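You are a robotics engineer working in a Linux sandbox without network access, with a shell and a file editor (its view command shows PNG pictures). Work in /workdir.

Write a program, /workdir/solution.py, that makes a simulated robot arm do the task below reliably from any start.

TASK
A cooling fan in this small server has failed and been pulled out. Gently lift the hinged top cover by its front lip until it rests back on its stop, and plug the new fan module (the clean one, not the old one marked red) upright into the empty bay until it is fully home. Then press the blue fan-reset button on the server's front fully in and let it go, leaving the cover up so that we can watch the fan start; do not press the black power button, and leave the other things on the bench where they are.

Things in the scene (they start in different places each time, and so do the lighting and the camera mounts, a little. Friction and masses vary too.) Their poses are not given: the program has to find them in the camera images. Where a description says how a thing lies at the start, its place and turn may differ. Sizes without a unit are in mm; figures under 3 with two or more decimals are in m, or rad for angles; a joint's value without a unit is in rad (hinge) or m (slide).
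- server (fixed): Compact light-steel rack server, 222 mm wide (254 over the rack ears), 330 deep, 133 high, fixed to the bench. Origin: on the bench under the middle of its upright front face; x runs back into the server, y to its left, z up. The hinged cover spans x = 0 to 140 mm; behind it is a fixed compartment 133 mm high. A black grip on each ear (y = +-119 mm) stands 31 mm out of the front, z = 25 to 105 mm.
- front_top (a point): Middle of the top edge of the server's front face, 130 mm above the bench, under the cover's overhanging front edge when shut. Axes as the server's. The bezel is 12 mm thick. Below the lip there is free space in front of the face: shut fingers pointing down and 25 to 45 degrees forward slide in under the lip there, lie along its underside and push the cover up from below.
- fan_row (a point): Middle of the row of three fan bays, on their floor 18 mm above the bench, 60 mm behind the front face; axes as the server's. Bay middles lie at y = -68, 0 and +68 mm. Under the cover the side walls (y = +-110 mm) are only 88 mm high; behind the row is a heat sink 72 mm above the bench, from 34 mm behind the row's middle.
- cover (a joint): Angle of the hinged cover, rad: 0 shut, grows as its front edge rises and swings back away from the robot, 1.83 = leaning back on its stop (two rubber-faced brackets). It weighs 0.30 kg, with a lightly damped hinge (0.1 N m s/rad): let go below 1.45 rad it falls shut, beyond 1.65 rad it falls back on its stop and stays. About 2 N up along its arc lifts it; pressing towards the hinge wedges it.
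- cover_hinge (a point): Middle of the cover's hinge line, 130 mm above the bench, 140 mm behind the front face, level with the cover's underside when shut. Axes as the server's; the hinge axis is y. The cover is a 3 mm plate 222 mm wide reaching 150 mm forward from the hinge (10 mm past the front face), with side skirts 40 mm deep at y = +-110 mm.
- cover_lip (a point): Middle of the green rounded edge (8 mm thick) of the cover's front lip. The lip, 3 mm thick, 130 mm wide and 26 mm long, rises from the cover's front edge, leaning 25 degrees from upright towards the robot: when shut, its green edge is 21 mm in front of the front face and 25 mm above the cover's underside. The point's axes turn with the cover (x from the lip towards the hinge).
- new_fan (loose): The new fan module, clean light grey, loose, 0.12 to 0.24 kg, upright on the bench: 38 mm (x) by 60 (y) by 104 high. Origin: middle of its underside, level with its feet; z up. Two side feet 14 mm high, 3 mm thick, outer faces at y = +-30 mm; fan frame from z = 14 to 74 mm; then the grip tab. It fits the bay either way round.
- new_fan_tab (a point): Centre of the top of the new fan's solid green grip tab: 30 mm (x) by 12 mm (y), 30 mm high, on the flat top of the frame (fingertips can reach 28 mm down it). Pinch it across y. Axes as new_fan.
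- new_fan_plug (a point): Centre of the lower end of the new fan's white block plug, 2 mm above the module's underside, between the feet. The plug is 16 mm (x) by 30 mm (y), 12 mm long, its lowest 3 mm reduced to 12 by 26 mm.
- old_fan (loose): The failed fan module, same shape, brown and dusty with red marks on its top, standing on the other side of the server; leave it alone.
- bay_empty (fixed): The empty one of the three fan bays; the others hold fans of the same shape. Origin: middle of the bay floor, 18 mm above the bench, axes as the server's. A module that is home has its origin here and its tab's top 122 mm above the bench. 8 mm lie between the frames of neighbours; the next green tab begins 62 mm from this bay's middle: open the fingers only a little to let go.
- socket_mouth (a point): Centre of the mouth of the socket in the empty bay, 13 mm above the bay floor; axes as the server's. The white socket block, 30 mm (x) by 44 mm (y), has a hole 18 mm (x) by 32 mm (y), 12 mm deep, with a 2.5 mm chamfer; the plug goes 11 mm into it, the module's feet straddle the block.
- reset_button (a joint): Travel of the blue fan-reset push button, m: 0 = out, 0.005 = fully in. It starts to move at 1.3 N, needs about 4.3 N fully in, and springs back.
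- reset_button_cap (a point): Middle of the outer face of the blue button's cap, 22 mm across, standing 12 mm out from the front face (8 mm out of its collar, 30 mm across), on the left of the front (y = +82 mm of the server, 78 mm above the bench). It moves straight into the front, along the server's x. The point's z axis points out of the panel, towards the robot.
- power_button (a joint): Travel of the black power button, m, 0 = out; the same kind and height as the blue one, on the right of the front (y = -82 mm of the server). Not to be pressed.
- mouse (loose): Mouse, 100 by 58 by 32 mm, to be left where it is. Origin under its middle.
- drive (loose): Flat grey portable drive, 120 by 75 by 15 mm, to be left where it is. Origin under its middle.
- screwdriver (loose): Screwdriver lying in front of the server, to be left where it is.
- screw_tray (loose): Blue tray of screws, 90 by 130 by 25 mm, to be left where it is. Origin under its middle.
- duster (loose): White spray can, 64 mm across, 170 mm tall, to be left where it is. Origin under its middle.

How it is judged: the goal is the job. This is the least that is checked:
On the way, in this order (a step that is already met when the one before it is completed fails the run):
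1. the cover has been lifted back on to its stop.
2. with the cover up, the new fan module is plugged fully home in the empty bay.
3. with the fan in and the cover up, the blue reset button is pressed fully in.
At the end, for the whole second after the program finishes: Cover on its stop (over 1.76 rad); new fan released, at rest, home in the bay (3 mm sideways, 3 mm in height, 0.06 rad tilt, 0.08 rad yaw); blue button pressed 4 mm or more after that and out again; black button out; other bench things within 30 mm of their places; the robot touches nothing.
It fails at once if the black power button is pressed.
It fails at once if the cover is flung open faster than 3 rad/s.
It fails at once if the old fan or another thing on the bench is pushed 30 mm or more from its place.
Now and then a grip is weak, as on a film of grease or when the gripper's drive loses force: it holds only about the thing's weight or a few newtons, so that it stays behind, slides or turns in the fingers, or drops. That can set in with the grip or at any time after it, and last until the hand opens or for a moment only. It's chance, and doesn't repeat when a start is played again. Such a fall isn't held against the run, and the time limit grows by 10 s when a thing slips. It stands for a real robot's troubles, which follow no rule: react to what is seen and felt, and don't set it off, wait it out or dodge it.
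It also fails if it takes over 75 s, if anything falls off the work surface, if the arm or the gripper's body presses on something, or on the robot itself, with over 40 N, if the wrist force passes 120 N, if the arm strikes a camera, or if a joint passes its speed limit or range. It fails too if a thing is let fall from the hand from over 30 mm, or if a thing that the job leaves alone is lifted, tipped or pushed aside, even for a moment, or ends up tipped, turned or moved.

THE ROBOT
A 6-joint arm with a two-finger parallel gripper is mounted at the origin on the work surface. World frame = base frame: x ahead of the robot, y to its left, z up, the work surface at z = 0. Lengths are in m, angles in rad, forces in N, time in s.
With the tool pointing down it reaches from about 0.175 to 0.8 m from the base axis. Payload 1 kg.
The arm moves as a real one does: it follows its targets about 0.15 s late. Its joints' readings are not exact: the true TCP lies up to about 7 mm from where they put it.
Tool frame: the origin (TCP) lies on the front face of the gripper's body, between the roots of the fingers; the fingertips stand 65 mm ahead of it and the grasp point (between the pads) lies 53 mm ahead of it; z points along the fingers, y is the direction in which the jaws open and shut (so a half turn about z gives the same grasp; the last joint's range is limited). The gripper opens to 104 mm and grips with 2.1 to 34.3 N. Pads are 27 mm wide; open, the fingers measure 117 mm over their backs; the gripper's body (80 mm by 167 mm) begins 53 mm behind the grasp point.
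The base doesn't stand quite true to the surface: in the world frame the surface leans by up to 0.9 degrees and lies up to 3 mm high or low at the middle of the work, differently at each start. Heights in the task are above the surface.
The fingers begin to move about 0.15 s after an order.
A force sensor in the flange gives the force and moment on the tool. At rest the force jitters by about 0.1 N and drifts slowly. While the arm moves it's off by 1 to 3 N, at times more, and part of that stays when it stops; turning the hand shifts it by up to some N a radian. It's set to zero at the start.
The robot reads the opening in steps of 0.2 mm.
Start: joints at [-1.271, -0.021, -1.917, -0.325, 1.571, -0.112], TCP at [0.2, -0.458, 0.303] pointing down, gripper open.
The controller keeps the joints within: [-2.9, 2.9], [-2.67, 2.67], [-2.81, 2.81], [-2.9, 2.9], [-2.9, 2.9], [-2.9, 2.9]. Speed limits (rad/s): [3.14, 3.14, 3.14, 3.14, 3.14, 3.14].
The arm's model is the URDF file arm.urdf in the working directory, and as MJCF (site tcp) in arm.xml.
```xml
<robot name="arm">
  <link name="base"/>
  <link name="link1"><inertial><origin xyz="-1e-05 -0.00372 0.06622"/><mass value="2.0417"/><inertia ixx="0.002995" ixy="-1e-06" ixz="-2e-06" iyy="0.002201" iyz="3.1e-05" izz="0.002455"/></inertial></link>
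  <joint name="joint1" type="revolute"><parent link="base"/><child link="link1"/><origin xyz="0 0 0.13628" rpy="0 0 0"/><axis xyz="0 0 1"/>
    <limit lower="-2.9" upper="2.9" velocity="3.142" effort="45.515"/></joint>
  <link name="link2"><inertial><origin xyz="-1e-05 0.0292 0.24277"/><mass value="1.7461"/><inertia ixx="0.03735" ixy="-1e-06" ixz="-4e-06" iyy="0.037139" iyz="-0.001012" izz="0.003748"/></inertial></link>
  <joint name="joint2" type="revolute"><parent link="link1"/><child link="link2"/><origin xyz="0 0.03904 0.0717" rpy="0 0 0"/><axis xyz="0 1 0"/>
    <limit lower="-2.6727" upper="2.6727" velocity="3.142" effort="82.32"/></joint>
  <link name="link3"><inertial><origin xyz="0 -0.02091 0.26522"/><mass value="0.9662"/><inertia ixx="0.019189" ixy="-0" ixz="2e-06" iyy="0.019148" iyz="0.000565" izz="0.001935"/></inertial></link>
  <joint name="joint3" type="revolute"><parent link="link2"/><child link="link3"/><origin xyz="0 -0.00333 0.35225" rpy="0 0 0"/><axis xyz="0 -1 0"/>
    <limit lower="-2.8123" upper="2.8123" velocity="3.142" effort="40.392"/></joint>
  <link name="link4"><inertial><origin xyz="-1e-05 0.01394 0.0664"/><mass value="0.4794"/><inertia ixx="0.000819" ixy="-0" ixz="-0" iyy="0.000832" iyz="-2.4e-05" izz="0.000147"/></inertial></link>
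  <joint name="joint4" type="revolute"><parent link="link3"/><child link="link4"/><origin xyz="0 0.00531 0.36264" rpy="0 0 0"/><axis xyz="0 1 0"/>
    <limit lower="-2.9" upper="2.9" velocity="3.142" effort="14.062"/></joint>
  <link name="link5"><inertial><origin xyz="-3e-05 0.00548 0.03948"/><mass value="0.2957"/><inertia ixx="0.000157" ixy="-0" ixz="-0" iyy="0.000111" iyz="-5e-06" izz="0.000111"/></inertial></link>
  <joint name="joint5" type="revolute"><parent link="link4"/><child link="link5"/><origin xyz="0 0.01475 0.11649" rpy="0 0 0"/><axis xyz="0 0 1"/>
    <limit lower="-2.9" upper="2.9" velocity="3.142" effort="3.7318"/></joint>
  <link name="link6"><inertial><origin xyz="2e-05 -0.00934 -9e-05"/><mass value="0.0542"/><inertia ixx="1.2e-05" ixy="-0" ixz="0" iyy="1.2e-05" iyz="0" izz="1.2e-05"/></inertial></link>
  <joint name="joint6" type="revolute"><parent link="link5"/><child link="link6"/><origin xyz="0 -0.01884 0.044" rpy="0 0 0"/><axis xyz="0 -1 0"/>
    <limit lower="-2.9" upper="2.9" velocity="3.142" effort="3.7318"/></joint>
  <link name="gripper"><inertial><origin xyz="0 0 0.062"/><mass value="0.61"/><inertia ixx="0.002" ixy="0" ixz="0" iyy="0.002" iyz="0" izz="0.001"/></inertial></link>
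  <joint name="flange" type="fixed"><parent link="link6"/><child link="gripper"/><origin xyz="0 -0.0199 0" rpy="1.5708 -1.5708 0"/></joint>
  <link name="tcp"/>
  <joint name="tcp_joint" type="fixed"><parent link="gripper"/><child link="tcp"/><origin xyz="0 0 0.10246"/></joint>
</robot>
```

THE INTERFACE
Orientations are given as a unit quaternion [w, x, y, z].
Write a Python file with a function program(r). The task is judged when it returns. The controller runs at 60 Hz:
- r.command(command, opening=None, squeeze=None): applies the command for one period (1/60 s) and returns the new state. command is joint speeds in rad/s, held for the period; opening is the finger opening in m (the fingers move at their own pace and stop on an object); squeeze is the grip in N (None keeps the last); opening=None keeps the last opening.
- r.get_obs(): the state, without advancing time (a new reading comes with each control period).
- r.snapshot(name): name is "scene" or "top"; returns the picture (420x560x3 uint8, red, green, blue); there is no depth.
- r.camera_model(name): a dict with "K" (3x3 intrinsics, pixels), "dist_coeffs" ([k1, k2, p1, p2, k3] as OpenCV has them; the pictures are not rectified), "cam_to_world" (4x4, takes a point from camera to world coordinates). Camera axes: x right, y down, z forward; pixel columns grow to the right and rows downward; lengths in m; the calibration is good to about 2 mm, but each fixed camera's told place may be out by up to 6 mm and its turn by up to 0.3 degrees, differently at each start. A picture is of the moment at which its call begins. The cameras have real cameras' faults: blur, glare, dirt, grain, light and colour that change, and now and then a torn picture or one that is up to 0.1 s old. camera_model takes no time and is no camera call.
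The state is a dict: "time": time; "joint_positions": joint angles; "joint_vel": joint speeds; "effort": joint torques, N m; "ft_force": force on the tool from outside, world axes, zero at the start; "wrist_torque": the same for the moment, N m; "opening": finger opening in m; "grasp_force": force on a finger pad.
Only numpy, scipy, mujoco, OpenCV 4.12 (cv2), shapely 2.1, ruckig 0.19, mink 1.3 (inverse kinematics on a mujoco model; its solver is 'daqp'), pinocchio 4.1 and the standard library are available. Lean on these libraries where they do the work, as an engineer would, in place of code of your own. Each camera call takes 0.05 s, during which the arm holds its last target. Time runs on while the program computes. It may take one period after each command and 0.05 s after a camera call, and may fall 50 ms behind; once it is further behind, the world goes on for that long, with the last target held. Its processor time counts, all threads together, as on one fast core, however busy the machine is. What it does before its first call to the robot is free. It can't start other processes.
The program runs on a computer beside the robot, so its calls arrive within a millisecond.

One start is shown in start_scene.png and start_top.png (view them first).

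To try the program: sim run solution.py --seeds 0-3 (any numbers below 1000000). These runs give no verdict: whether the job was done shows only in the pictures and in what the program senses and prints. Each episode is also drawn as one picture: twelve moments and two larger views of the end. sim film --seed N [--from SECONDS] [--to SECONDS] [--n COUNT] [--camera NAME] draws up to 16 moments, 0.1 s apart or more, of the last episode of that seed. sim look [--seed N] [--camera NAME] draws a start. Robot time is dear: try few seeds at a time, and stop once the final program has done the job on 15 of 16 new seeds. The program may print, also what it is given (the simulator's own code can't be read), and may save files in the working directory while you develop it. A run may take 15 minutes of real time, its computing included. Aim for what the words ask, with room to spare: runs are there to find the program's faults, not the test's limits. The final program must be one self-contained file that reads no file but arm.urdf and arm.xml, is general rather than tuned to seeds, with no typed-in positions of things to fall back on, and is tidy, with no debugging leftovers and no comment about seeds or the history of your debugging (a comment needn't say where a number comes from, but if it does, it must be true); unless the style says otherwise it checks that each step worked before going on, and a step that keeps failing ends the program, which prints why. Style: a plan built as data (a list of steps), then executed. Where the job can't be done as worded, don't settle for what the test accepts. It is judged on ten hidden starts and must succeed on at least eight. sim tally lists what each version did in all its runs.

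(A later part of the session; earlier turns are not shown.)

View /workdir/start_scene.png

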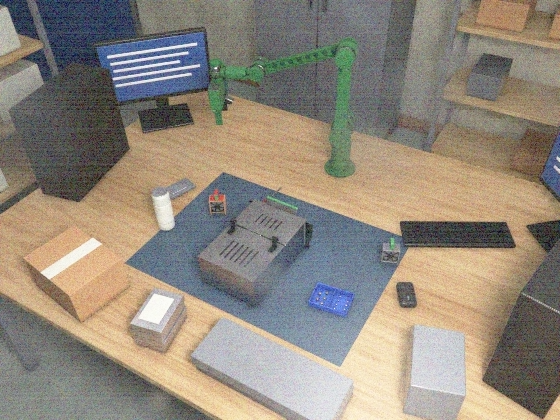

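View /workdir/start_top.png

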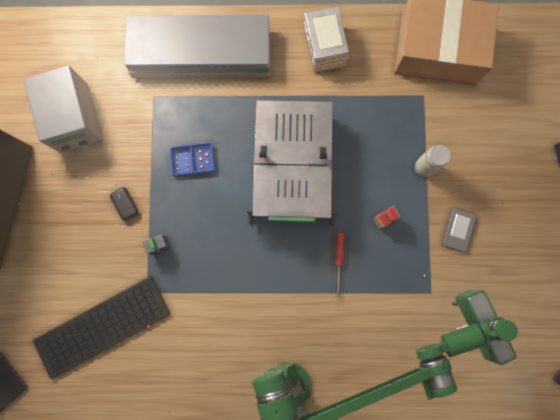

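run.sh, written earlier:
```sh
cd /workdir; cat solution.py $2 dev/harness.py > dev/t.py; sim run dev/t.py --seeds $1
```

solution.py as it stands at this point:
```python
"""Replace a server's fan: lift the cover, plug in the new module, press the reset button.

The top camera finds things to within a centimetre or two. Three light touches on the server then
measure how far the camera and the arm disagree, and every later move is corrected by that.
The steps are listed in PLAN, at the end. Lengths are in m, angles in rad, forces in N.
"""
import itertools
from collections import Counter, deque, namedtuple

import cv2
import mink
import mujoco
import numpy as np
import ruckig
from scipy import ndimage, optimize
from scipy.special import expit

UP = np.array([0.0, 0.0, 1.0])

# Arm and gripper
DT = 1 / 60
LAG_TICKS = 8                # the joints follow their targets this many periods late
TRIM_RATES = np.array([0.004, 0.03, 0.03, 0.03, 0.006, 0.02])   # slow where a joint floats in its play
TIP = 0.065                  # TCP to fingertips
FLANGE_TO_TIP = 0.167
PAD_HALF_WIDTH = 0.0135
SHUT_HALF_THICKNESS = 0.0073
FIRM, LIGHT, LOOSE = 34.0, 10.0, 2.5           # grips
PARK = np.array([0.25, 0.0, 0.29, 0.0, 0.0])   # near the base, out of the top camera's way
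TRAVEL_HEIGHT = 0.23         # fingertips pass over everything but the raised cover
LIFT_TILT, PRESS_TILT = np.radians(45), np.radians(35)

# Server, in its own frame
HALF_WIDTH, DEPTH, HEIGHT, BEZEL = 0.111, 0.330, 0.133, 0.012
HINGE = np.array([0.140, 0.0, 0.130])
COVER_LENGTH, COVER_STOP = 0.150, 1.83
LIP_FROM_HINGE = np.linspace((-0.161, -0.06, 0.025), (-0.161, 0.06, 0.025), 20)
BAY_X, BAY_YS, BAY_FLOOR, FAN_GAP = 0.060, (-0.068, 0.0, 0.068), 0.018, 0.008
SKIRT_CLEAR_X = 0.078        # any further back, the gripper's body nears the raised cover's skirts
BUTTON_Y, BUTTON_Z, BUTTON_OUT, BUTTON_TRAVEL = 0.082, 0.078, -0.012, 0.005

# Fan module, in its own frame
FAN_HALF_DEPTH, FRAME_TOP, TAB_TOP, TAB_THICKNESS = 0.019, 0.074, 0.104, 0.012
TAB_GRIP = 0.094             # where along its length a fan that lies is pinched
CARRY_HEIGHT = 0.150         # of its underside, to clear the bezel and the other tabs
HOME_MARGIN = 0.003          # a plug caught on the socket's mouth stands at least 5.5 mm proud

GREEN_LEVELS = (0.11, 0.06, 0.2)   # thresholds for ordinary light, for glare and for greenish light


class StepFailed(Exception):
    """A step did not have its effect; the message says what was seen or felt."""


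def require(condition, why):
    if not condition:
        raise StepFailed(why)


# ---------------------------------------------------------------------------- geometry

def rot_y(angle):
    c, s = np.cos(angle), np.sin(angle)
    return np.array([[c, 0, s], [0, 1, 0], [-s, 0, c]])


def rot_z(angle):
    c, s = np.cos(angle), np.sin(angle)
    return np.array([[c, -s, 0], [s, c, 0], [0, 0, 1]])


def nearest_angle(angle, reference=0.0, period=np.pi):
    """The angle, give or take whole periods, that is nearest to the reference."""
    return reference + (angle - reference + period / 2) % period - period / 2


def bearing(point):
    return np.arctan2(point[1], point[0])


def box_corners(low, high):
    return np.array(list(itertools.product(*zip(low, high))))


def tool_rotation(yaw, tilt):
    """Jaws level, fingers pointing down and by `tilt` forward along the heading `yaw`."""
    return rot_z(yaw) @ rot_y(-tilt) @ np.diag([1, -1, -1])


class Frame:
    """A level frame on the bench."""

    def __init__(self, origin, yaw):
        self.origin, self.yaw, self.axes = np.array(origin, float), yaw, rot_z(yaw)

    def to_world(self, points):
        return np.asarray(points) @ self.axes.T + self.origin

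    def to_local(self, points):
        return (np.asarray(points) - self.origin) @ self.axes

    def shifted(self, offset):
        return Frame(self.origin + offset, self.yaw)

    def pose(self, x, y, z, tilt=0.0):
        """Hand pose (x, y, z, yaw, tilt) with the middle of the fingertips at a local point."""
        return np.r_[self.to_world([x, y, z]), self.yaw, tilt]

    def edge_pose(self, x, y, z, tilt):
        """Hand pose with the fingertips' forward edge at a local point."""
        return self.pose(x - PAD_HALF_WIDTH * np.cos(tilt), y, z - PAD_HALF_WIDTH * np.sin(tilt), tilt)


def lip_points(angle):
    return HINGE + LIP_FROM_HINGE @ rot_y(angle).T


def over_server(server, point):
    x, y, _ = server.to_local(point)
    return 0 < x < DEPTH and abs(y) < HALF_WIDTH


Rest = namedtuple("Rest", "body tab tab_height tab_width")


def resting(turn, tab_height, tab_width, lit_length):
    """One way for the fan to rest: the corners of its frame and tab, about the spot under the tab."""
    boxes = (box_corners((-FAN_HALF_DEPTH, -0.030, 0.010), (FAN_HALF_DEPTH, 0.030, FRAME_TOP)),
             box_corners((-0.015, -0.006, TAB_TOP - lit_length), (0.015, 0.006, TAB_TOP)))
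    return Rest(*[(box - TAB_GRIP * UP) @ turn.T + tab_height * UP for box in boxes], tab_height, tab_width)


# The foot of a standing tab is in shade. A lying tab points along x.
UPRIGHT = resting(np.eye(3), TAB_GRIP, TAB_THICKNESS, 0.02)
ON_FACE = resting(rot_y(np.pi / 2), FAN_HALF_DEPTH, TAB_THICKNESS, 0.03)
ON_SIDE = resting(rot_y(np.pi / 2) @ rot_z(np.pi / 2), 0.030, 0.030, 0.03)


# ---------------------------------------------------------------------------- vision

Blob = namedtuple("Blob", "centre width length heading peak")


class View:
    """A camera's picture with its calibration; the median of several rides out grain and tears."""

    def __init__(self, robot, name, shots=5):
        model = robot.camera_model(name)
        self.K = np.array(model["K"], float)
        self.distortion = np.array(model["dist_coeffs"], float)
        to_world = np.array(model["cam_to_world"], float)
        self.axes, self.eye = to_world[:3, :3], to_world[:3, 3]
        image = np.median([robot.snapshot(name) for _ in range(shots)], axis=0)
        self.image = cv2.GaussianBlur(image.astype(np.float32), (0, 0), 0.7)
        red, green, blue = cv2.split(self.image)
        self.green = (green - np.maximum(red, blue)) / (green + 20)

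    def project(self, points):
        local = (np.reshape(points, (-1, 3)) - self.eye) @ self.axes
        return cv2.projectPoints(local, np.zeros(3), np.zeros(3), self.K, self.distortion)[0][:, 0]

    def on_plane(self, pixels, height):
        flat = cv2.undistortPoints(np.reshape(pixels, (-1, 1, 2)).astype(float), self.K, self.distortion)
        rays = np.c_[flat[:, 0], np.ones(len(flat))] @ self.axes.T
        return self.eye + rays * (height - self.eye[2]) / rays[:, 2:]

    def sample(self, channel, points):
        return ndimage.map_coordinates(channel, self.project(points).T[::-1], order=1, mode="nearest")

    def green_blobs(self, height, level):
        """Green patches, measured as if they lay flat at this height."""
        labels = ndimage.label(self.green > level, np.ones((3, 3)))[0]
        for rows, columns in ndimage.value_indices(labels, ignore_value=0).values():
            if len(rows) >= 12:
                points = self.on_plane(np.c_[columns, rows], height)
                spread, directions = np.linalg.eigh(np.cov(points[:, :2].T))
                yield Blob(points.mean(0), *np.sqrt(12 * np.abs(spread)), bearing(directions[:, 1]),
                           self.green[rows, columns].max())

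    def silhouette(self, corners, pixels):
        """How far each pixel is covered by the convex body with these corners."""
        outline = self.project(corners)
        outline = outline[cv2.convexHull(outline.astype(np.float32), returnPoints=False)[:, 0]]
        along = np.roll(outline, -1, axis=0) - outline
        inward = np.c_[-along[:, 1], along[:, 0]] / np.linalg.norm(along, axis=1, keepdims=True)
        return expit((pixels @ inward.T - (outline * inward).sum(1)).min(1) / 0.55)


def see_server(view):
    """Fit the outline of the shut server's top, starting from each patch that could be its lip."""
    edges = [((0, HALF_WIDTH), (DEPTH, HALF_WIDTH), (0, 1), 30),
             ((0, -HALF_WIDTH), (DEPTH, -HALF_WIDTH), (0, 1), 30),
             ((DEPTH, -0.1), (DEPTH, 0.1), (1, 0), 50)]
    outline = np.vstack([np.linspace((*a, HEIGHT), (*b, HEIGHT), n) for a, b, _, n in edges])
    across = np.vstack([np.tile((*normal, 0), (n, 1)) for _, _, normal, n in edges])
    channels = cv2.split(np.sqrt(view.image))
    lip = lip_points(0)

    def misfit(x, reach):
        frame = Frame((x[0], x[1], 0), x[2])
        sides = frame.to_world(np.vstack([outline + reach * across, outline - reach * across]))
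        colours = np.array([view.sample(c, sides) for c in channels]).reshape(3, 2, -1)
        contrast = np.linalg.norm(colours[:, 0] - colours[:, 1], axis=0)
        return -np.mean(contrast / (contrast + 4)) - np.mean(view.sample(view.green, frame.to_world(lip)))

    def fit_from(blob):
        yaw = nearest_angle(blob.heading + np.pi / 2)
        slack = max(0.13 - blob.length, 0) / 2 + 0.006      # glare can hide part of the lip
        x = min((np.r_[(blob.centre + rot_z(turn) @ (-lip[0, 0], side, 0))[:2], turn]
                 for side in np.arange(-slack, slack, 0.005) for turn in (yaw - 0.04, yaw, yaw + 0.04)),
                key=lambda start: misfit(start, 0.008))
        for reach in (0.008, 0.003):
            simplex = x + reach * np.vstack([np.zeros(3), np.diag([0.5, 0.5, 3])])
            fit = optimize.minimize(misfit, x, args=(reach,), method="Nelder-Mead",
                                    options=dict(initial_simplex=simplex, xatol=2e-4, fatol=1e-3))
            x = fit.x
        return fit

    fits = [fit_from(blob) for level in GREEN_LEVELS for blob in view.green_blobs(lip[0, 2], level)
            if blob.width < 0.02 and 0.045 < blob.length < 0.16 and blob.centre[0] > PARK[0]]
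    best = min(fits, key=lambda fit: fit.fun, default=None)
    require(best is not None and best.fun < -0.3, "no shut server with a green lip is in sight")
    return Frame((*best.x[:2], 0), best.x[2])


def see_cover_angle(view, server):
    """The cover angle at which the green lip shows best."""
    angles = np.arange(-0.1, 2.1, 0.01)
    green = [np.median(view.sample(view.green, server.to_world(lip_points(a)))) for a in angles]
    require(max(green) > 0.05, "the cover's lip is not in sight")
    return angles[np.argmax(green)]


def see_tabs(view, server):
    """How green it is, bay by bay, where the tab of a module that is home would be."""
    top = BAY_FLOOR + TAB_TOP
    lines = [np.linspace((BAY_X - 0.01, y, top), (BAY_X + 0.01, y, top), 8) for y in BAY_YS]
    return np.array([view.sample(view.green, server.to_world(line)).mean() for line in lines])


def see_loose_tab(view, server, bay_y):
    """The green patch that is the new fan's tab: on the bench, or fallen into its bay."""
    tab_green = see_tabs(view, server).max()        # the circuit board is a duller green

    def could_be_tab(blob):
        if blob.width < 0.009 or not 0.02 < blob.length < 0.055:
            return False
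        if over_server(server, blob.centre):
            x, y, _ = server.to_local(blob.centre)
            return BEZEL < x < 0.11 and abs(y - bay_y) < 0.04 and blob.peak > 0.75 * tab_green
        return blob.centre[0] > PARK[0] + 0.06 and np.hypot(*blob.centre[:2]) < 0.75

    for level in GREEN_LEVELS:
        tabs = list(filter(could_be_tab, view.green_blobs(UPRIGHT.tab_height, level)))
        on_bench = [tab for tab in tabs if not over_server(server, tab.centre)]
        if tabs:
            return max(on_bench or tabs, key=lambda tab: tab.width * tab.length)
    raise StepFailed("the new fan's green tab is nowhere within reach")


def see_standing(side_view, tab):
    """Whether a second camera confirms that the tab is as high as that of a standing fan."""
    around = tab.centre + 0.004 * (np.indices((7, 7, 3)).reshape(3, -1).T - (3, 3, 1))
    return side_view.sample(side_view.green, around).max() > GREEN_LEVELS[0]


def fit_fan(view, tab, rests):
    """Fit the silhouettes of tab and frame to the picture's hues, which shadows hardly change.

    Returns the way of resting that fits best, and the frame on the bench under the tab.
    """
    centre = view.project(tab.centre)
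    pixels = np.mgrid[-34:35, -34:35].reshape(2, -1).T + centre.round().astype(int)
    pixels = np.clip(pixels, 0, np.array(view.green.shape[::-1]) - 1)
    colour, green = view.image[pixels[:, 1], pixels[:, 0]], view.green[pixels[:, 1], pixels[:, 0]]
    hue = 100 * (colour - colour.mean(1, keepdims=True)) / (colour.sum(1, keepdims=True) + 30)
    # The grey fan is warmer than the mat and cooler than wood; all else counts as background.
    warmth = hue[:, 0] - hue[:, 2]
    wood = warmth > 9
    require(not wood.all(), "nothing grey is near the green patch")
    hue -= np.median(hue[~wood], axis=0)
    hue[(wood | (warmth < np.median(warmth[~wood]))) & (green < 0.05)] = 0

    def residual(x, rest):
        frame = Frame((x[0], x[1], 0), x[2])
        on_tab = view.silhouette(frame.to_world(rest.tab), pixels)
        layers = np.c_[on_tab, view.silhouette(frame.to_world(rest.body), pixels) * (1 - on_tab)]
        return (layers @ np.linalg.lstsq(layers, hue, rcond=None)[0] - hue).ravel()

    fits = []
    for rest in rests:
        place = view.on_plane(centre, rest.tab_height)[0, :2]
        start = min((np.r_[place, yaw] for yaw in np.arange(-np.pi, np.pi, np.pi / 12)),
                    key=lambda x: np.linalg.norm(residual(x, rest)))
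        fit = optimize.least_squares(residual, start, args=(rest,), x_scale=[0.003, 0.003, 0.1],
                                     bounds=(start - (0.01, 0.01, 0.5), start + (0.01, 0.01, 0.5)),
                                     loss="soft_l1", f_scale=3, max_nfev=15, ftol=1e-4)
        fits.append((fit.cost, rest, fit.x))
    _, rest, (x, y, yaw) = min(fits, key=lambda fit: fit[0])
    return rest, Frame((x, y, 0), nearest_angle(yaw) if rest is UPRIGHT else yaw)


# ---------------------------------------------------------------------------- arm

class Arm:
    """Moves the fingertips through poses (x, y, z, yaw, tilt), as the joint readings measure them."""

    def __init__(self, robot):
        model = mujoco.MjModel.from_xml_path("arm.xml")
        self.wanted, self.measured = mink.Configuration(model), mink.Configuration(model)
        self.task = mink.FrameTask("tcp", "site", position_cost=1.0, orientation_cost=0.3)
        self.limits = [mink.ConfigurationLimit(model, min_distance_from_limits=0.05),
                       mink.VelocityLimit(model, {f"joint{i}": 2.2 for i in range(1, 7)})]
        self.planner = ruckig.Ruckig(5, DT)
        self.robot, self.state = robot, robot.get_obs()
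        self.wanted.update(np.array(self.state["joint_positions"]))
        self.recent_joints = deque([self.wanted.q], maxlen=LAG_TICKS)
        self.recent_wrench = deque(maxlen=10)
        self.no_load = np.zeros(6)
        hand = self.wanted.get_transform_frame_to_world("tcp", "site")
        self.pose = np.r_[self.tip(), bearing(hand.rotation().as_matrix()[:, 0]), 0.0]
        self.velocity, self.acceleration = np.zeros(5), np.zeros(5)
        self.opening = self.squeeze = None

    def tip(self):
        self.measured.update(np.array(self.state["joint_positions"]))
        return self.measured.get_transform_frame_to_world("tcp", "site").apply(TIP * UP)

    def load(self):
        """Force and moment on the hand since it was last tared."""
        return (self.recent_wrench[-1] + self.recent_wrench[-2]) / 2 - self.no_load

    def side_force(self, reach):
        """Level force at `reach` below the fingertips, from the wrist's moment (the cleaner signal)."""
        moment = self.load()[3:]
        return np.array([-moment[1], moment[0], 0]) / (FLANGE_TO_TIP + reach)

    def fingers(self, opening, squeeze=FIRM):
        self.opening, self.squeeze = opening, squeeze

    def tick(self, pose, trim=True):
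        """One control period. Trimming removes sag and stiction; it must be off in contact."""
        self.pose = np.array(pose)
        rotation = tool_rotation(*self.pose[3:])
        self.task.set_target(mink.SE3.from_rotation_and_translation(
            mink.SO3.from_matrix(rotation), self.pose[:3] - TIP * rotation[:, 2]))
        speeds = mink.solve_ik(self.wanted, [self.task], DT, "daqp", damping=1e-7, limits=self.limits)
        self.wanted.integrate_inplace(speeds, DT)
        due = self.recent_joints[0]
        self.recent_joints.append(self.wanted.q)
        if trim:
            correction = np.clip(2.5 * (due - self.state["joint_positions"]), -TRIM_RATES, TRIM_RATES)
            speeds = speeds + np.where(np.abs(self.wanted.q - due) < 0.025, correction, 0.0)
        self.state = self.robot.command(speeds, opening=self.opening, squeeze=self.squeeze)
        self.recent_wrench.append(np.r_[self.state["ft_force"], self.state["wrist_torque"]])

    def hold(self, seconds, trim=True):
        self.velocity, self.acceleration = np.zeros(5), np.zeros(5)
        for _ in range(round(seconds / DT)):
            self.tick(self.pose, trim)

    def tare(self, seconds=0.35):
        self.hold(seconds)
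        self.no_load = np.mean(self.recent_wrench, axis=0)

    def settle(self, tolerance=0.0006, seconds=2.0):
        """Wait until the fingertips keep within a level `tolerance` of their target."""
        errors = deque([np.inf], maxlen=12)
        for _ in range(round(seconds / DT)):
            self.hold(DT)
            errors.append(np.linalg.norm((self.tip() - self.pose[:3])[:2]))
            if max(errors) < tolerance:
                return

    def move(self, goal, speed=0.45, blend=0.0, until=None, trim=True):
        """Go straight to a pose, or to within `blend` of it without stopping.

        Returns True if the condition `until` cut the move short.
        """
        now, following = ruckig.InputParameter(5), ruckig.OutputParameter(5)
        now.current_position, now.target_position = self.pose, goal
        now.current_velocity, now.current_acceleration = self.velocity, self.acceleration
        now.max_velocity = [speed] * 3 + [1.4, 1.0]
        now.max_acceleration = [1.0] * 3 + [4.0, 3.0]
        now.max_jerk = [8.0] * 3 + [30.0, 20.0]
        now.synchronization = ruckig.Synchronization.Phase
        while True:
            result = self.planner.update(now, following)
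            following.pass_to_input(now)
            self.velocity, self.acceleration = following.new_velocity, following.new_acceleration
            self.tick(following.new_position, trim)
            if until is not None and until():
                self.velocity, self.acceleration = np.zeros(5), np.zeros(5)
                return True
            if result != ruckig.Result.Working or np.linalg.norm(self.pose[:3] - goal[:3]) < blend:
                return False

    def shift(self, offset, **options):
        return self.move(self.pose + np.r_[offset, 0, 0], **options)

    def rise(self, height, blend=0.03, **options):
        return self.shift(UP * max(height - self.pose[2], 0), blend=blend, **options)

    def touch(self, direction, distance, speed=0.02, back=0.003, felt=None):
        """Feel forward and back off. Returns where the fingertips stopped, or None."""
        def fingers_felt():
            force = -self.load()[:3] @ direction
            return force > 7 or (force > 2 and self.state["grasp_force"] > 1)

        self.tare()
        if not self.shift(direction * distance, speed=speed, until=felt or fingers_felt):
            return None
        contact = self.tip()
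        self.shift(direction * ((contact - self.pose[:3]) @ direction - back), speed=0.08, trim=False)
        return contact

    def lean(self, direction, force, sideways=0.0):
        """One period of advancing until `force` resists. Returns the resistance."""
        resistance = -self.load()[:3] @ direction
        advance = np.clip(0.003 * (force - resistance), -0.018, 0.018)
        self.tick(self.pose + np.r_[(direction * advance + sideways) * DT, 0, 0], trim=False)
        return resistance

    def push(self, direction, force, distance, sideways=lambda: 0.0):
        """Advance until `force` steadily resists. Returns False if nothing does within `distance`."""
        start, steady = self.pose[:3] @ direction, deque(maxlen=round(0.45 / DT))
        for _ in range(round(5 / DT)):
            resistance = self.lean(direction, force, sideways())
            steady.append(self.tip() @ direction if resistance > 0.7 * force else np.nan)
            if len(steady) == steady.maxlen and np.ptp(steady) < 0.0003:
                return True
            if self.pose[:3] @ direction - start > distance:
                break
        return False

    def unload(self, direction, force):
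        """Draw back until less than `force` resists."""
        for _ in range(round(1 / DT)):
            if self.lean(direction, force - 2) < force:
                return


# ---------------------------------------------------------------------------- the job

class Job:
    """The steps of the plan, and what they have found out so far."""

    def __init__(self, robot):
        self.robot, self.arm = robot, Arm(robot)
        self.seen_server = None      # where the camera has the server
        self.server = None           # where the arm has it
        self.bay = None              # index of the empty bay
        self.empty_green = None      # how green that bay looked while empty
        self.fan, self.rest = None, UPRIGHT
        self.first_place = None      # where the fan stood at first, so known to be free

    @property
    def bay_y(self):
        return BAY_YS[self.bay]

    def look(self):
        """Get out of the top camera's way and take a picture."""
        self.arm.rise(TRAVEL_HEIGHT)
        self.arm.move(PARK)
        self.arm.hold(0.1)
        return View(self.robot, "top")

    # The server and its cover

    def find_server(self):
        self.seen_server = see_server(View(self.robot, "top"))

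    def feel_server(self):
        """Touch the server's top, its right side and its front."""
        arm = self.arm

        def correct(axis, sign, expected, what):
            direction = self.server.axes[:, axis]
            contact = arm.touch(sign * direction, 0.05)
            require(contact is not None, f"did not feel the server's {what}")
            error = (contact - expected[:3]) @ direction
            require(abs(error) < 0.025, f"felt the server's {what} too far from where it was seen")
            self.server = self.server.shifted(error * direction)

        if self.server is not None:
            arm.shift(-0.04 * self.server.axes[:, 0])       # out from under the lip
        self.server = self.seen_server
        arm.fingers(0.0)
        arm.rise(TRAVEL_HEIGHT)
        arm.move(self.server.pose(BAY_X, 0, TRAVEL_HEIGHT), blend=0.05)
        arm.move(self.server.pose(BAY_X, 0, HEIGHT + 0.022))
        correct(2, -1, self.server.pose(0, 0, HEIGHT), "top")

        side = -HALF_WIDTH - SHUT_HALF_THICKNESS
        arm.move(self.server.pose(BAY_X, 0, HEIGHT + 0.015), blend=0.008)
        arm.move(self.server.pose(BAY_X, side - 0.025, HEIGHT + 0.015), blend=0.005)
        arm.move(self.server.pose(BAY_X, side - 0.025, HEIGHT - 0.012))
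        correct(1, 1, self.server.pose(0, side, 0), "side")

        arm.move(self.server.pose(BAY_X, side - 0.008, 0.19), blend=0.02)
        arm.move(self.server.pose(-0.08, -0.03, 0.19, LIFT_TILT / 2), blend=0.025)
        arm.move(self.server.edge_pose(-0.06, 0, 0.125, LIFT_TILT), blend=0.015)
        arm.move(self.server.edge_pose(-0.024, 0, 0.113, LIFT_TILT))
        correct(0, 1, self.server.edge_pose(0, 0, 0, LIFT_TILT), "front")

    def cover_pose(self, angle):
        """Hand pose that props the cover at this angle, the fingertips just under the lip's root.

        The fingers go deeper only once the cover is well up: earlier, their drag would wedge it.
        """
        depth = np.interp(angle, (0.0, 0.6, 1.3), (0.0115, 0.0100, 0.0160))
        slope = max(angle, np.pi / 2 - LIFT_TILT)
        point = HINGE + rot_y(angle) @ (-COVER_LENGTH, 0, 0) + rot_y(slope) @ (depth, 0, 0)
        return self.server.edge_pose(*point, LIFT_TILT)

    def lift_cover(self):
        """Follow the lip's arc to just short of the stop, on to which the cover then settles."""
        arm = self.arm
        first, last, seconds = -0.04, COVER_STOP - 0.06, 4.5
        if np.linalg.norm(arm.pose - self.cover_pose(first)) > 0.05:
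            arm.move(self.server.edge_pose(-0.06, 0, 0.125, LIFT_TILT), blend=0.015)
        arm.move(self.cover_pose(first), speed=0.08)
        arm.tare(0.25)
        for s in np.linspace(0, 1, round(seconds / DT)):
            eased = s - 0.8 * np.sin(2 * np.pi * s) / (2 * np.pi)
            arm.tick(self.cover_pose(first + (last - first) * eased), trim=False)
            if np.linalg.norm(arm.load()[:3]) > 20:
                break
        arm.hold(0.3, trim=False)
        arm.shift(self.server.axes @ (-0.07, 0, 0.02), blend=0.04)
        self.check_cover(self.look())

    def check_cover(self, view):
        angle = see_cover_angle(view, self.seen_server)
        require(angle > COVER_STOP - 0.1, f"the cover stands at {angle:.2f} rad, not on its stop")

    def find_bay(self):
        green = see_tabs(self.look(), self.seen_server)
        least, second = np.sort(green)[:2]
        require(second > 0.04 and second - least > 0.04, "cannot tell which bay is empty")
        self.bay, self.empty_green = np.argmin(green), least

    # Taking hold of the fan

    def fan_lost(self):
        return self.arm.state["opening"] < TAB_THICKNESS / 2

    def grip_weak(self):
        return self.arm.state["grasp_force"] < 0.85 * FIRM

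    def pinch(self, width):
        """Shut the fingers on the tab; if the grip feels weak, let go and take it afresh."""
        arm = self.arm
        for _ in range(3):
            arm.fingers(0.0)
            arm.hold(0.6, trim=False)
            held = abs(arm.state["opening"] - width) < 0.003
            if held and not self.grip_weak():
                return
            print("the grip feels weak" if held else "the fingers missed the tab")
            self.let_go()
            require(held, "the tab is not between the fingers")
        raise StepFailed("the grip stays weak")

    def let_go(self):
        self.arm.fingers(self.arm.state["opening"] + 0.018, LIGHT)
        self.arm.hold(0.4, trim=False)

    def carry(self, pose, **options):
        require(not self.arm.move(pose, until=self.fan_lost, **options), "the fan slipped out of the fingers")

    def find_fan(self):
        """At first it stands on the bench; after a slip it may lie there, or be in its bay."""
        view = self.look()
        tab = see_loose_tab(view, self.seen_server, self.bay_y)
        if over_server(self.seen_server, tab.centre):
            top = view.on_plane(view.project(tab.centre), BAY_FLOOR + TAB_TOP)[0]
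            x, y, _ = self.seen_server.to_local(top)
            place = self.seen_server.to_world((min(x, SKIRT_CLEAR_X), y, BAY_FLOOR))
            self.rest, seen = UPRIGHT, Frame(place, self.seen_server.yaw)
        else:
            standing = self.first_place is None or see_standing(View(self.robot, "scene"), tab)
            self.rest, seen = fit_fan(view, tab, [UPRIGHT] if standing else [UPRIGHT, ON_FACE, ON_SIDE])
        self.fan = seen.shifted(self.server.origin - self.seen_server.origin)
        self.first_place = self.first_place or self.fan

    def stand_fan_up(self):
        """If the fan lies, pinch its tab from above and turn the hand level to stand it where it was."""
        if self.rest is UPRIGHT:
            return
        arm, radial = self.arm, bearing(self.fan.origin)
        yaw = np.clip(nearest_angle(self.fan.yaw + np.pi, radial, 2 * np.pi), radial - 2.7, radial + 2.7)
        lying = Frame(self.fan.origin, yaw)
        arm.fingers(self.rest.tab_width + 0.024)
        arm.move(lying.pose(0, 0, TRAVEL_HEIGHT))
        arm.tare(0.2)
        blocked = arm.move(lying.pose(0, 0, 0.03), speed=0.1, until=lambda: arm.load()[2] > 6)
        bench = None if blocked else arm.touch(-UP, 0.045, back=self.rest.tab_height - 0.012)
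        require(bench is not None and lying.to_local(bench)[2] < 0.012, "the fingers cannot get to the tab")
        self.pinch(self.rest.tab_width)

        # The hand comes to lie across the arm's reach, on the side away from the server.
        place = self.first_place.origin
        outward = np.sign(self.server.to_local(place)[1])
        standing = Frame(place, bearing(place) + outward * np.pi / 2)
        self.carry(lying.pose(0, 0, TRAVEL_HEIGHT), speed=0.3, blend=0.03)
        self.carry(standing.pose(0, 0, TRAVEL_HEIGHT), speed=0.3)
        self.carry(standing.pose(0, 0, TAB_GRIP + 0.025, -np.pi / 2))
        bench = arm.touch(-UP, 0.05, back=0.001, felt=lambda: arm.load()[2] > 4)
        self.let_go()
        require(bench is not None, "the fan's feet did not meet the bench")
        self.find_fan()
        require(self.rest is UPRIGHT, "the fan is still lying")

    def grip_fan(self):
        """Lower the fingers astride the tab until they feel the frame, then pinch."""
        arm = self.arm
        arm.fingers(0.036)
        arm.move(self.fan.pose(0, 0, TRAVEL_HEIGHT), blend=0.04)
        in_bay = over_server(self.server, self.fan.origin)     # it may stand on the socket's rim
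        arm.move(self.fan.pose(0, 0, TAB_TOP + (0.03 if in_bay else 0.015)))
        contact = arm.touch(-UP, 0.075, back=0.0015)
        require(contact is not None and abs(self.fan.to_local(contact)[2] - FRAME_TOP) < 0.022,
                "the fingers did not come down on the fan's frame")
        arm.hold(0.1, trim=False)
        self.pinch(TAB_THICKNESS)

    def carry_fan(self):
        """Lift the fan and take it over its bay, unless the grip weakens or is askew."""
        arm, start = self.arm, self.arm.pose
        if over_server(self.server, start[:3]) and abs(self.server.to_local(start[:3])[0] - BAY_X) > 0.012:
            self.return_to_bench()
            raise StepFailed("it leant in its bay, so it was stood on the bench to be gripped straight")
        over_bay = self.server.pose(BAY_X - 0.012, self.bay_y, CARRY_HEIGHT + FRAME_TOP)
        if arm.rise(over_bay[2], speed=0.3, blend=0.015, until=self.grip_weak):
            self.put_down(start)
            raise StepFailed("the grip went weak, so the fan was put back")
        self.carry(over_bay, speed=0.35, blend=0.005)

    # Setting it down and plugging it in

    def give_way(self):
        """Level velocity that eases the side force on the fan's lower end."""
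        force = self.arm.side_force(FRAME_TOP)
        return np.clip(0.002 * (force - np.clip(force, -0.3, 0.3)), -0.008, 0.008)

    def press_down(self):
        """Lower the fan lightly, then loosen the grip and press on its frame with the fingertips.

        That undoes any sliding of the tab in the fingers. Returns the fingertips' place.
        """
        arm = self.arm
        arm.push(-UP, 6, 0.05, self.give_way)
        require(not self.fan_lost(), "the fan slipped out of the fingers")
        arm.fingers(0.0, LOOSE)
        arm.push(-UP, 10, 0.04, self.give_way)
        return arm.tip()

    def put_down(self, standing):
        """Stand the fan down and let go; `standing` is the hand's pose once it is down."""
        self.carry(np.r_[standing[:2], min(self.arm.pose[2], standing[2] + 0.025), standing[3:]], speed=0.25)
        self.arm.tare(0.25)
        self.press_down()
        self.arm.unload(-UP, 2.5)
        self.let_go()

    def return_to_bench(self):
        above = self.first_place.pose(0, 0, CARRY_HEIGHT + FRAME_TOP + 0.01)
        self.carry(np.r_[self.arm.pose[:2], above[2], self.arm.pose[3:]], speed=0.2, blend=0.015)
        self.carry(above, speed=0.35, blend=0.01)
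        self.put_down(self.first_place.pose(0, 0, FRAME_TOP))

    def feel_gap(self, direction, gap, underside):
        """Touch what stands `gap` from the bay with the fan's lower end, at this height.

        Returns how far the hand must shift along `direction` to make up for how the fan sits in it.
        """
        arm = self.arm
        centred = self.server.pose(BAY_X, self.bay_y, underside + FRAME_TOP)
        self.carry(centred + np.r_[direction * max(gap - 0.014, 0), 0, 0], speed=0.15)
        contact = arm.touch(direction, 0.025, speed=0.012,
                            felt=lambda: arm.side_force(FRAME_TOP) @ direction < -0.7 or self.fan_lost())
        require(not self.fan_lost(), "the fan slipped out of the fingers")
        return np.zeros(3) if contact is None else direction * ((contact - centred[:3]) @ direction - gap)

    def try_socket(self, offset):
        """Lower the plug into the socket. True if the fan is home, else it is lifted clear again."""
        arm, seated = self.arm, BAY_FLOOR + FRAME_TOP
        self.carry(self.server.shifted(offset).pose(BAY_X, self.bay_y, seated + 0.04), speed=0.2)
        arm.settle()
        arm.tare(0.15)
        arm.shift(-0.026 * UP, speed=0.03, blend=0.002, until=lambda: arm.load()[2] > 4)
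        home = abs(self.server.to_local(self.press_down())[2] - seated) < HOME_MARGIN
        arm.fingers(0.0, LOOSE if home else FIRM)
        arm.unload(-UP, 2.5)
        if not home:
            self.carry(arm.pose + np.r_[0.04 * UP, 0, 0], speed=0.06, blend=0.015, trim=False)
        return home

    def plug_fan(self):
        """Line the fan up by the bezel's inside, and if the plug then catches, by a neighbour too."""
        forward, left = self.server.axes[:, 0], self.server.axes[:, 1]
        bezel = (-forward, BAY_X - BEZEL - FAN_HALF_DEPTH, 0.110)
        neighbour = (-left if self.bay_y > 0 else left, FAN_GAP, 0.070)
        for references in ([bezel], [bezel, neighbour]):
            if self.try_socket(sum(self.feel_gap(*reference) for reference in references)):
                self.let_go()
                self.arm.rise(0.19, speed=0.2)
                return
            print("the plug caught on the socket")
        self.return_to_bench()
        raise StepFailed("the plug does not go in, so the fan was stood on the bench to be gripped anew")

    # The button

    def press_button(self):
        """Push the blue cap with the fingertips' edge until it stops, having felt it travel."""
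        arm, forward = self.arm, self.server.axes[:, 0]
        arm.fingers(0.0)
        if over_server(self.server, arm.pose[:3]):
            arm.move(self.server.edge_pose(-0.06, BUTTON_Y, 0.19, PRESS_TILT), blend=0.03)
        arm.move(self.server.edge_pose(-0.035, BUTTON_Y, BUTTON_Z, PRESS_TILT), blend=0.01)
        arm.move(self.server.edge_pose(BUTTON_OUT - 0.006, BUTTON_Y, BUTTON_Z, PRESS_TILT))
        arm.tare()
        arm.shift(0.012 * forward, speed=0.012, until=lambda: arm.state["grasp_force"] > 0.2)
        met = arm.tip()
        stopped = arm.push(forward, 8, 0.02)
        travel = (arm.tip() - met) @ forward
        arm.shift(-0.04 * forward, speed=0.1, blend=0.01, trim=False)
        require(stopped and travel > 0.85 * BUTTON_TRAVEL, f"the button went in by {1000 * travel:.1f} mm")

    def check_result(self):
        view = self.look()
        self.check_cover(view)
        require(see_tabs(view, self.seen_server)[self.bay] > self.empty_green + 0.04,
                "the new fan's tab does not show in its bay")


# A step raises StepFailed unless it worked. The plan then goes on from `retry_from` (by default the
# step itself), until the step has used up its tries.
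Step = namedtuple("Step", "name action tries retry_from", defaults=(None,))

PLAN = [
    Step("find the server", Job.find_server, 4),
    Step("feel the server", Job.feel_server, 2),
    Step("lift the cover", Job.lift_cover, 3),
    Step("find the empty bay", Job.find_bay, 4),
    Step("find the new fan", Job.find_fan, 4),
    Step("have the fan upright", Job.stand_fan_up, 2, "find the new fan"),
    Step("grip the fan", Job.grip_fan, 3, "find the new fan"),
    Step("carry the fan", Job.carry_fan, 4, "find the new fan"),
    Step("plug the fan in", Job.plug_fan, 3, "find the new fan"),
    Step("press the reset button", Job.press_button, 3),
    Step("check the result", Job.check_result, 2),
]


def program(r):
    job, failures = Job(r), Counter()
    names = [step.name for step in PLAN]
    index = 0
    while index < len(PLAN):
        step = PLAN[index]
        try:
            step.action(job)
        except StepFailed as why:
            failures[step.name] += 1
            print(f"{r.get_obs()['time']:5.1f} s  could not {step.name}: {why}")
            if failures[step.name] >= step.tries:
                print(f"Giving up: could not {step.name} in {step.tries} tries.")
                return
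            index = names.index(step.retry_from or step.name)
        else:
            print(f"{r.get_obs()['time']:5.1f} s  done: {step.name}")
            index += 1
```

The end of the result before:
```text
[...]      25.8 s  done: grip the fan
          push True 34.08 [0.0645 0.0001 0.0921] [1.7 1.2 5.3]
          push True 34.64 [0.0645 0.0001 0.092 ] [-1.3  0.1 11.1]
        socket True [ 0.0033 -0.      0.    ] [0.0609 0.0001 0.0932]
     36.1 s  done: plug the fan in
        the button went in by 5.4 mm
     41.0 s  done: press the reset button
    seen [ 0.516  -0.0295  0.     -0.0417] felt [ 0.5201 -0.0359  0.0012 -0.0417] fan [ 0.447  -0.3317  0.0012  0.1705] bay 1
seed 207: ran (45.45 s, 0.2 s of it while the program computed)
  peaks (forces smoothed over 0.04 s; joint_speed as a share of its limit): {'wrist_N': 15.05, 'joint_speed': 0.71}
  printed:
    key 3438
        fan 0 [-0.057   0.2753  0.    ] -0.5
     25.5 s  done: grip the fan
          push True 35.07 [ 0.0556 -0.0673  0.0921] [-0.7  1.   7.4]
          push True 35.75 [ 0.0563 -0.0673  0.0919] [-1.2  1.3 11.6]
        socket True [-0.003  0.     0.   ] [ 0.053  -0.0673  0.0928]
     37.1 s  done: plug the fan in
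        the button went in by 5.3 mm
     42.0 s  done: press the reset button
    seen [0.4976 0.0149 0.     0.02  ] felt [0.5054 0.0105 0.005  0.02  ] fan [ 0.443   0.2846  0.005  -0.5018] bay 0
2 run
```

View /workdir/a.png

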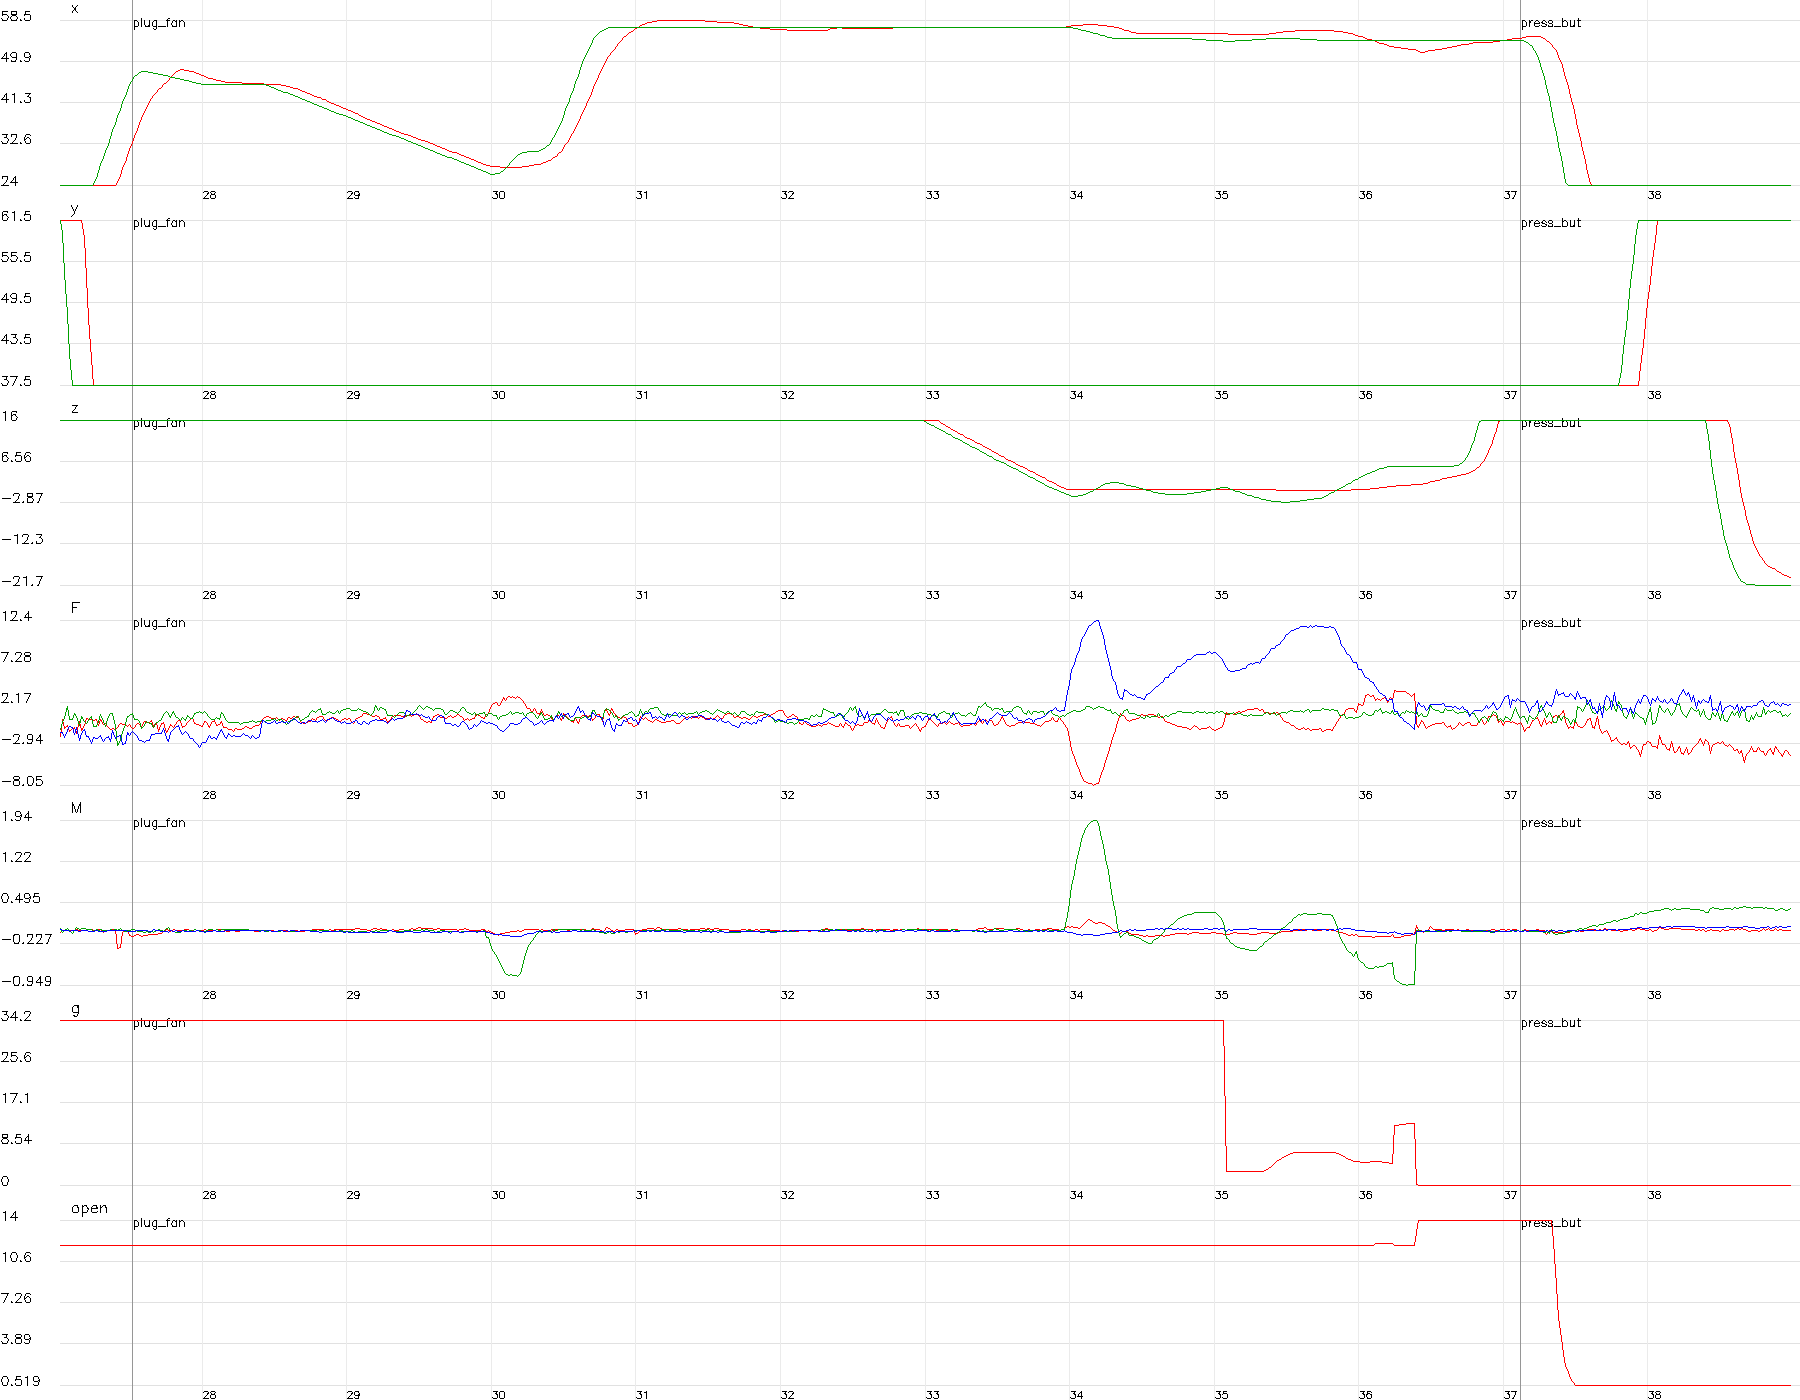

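```bash
cd /workdir; cat > dev/edit.py <<'E'
s=open('solution.py').read()
s=s.replace("def unload(self, direction, force):","def unload(self, direction, force, sideways):").replace("self.lean(direction, force - 2) < force","self.lean(direction, force - 2, sideways()) < force")
assert s.count("unload(-UP, 2.5)")==2
s=s.replace("unload(-UP, 2.5)","unload(-UP, 2.5, self.give_way)")
open('solution.py','w').write(s)
E
cat > dev/inj2.py <<'E'

_S={}
_MODE={'2778':('weak',.5),'3328':('miss',0),'3123':('drop',2.6),'2898':('drop',4.6),'3192':('drop',2.3)}
_tick0=Arm.tick
def _inj(self,pose,trim=True):
    if _TAG[0]=='carry_fan' and 't' not in _S:
        _S['m'],t=_MODE['%04d'%(self.robot.camera_model('top')['cam_to_world'][0][3]*1e4)];_S['t']=self.state['time']+t
    keep=self.opening,self.squeeze
    if 't' in _S:
        dt=self.state['time']-_S['t']
        if _S['m']=='drop' and 0<dt<.2: self.opening=.016
        if _S['m']=='weak' and 0<dt<2: self.squeeze=min(self.squeeze,5)
    _tick0(self,pose,trim);self.opening,self.squeeze=keep
Arm.tick=_inj
_t0=Job.try_socket
def _miss(s,o):
    if _S['m']=='miss':_S['m']='';o=o+s.server.axes@[0,.004,0]
    return _t0(s,o)
Job.try_socket=_miss
E
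python dev/edit.py && for s in 7-8 11 14; do bash dev/run.sh $s dev/inj2.py | grep -v 'done: [fhl]\|drawn\|seen\|push\|printed'; done
```

```text
seed 7: ran (59.05 s, 0.37 s of it while the program computed)
  peaks (forces smoothed over 0.04 s; joint_speed as a share of its limit): {'wrist_N': 14.75, 'joint_speed': 0.71}
    key 2778
        fan 0 [-0.1189  0.28    0.    ] -0.5
     25.7 s  done: grip the fan
     30.8 s  could not carry the fan: the grip went weak, so the fan was put back
        fan 0 [-0.1242  0.2762  0.    ] -0.51
    the grip feels weak
     39.7 s  done: grip the fan
     41.6 s  done: carry the fan
        socket True [-0.0024  0.      0.    ] [ 0.0549 -0.0002  0.0926]
     50.6 s  done: plug the fan in
        the button went in by 5.4 mm
     55.5 s  done: press the reset button
     57.6 s  done: check the result
seed 8: ran (54.9 s, 0.33 s of it while the program computed)
  peaks (forces smoothed over 0.04 s; joint_speed as a share of its limit): {'wrist_N': 16.09, 'joint_speed': 0.71}
    key 3328
        fan 0 [-0.1279 -0.2969  0.    ] 0.31
     25.6 s  done: grip the fan
     27.4 s  done: carry the fan
        socket False [ 0.0012 -0.      0.    ] [ 0.0609 -0.0623  0.1248]
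    the plug caught on the socket
        socket True [ 0.0009 -0.      0.    ] [ 0.0572 -0.0684  0.0932]
     46.5 s  done: plug the fan in
        the button went in by 5.3 mm
     51.4 s  done: press the reset button
     53.5 s  done: check the result
2 run
seed 11: ran (60.1 s, 0.28 s of it while the program computed)
  peaks (forces smoothed over 0.04 s; joint_speed as a share of its limit): {'wrist_N': 14.14, 'joint_speed': 0.71}
    key 2898
        fan 0 [-0.0618  0.2877  0.    ] -0.25
     26.3 s  done: grip the fan
     28.0 s  done: carry the fan
     33.4 s  could not plug the fan in: the fan slipped out of the fingers
        fan 0 [0.0586 0.0679 0.018 ] -0.11
     42.0 s  done: grip the fan
     42.8 s  done: carry the fan
        socket True [-0.0018  0.      0.    ] [0.0552 0.0673 0.092 ]
     51.6 s  done: plug the fan in
        the button went in by 5.5 mm
     56.5 s  done: press the reset button
     58.7 s  done: check the result
1 run
seed 14: ran (70.66 s, 0.29 s of it while the program computed)
  peaks (forces smoothed over 0.04 s; joint_speed as a share of its limit): {'wrist_N': 17.47, 'joint_speed': 0.71}
    key 3123
        fan 0 [-0.135  -0.2893  0.    ] 0.27
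     25.3 s  done: grip the fan
     27.0 s  done: carry the fan
     28.6 s  could not plug the fan in: the fan slipped out of the fingers
        fan 0 [ 0.0329 -0.0722  0.018 ] 0.09
     36.8 s  done: grip the fan
     43.2 s  could not carry the fan: it leant in its bay, so it was stood on the bench to be gripped straight
        fan 0 [-0.1351 -0.289   0.    ] 0.29
     51.2 s  done: grip the fan
     52.9 s  done: carry the fan
        socket True [0.0021 0.     0.    ] [ 0.059  -0.0674  0.0928]
     61.5 s  done: plug the fan in
        the button went in by 5.5 mm
     67.1 s  done: press the reset button
     69.2 s  done: check the result
1 run
```

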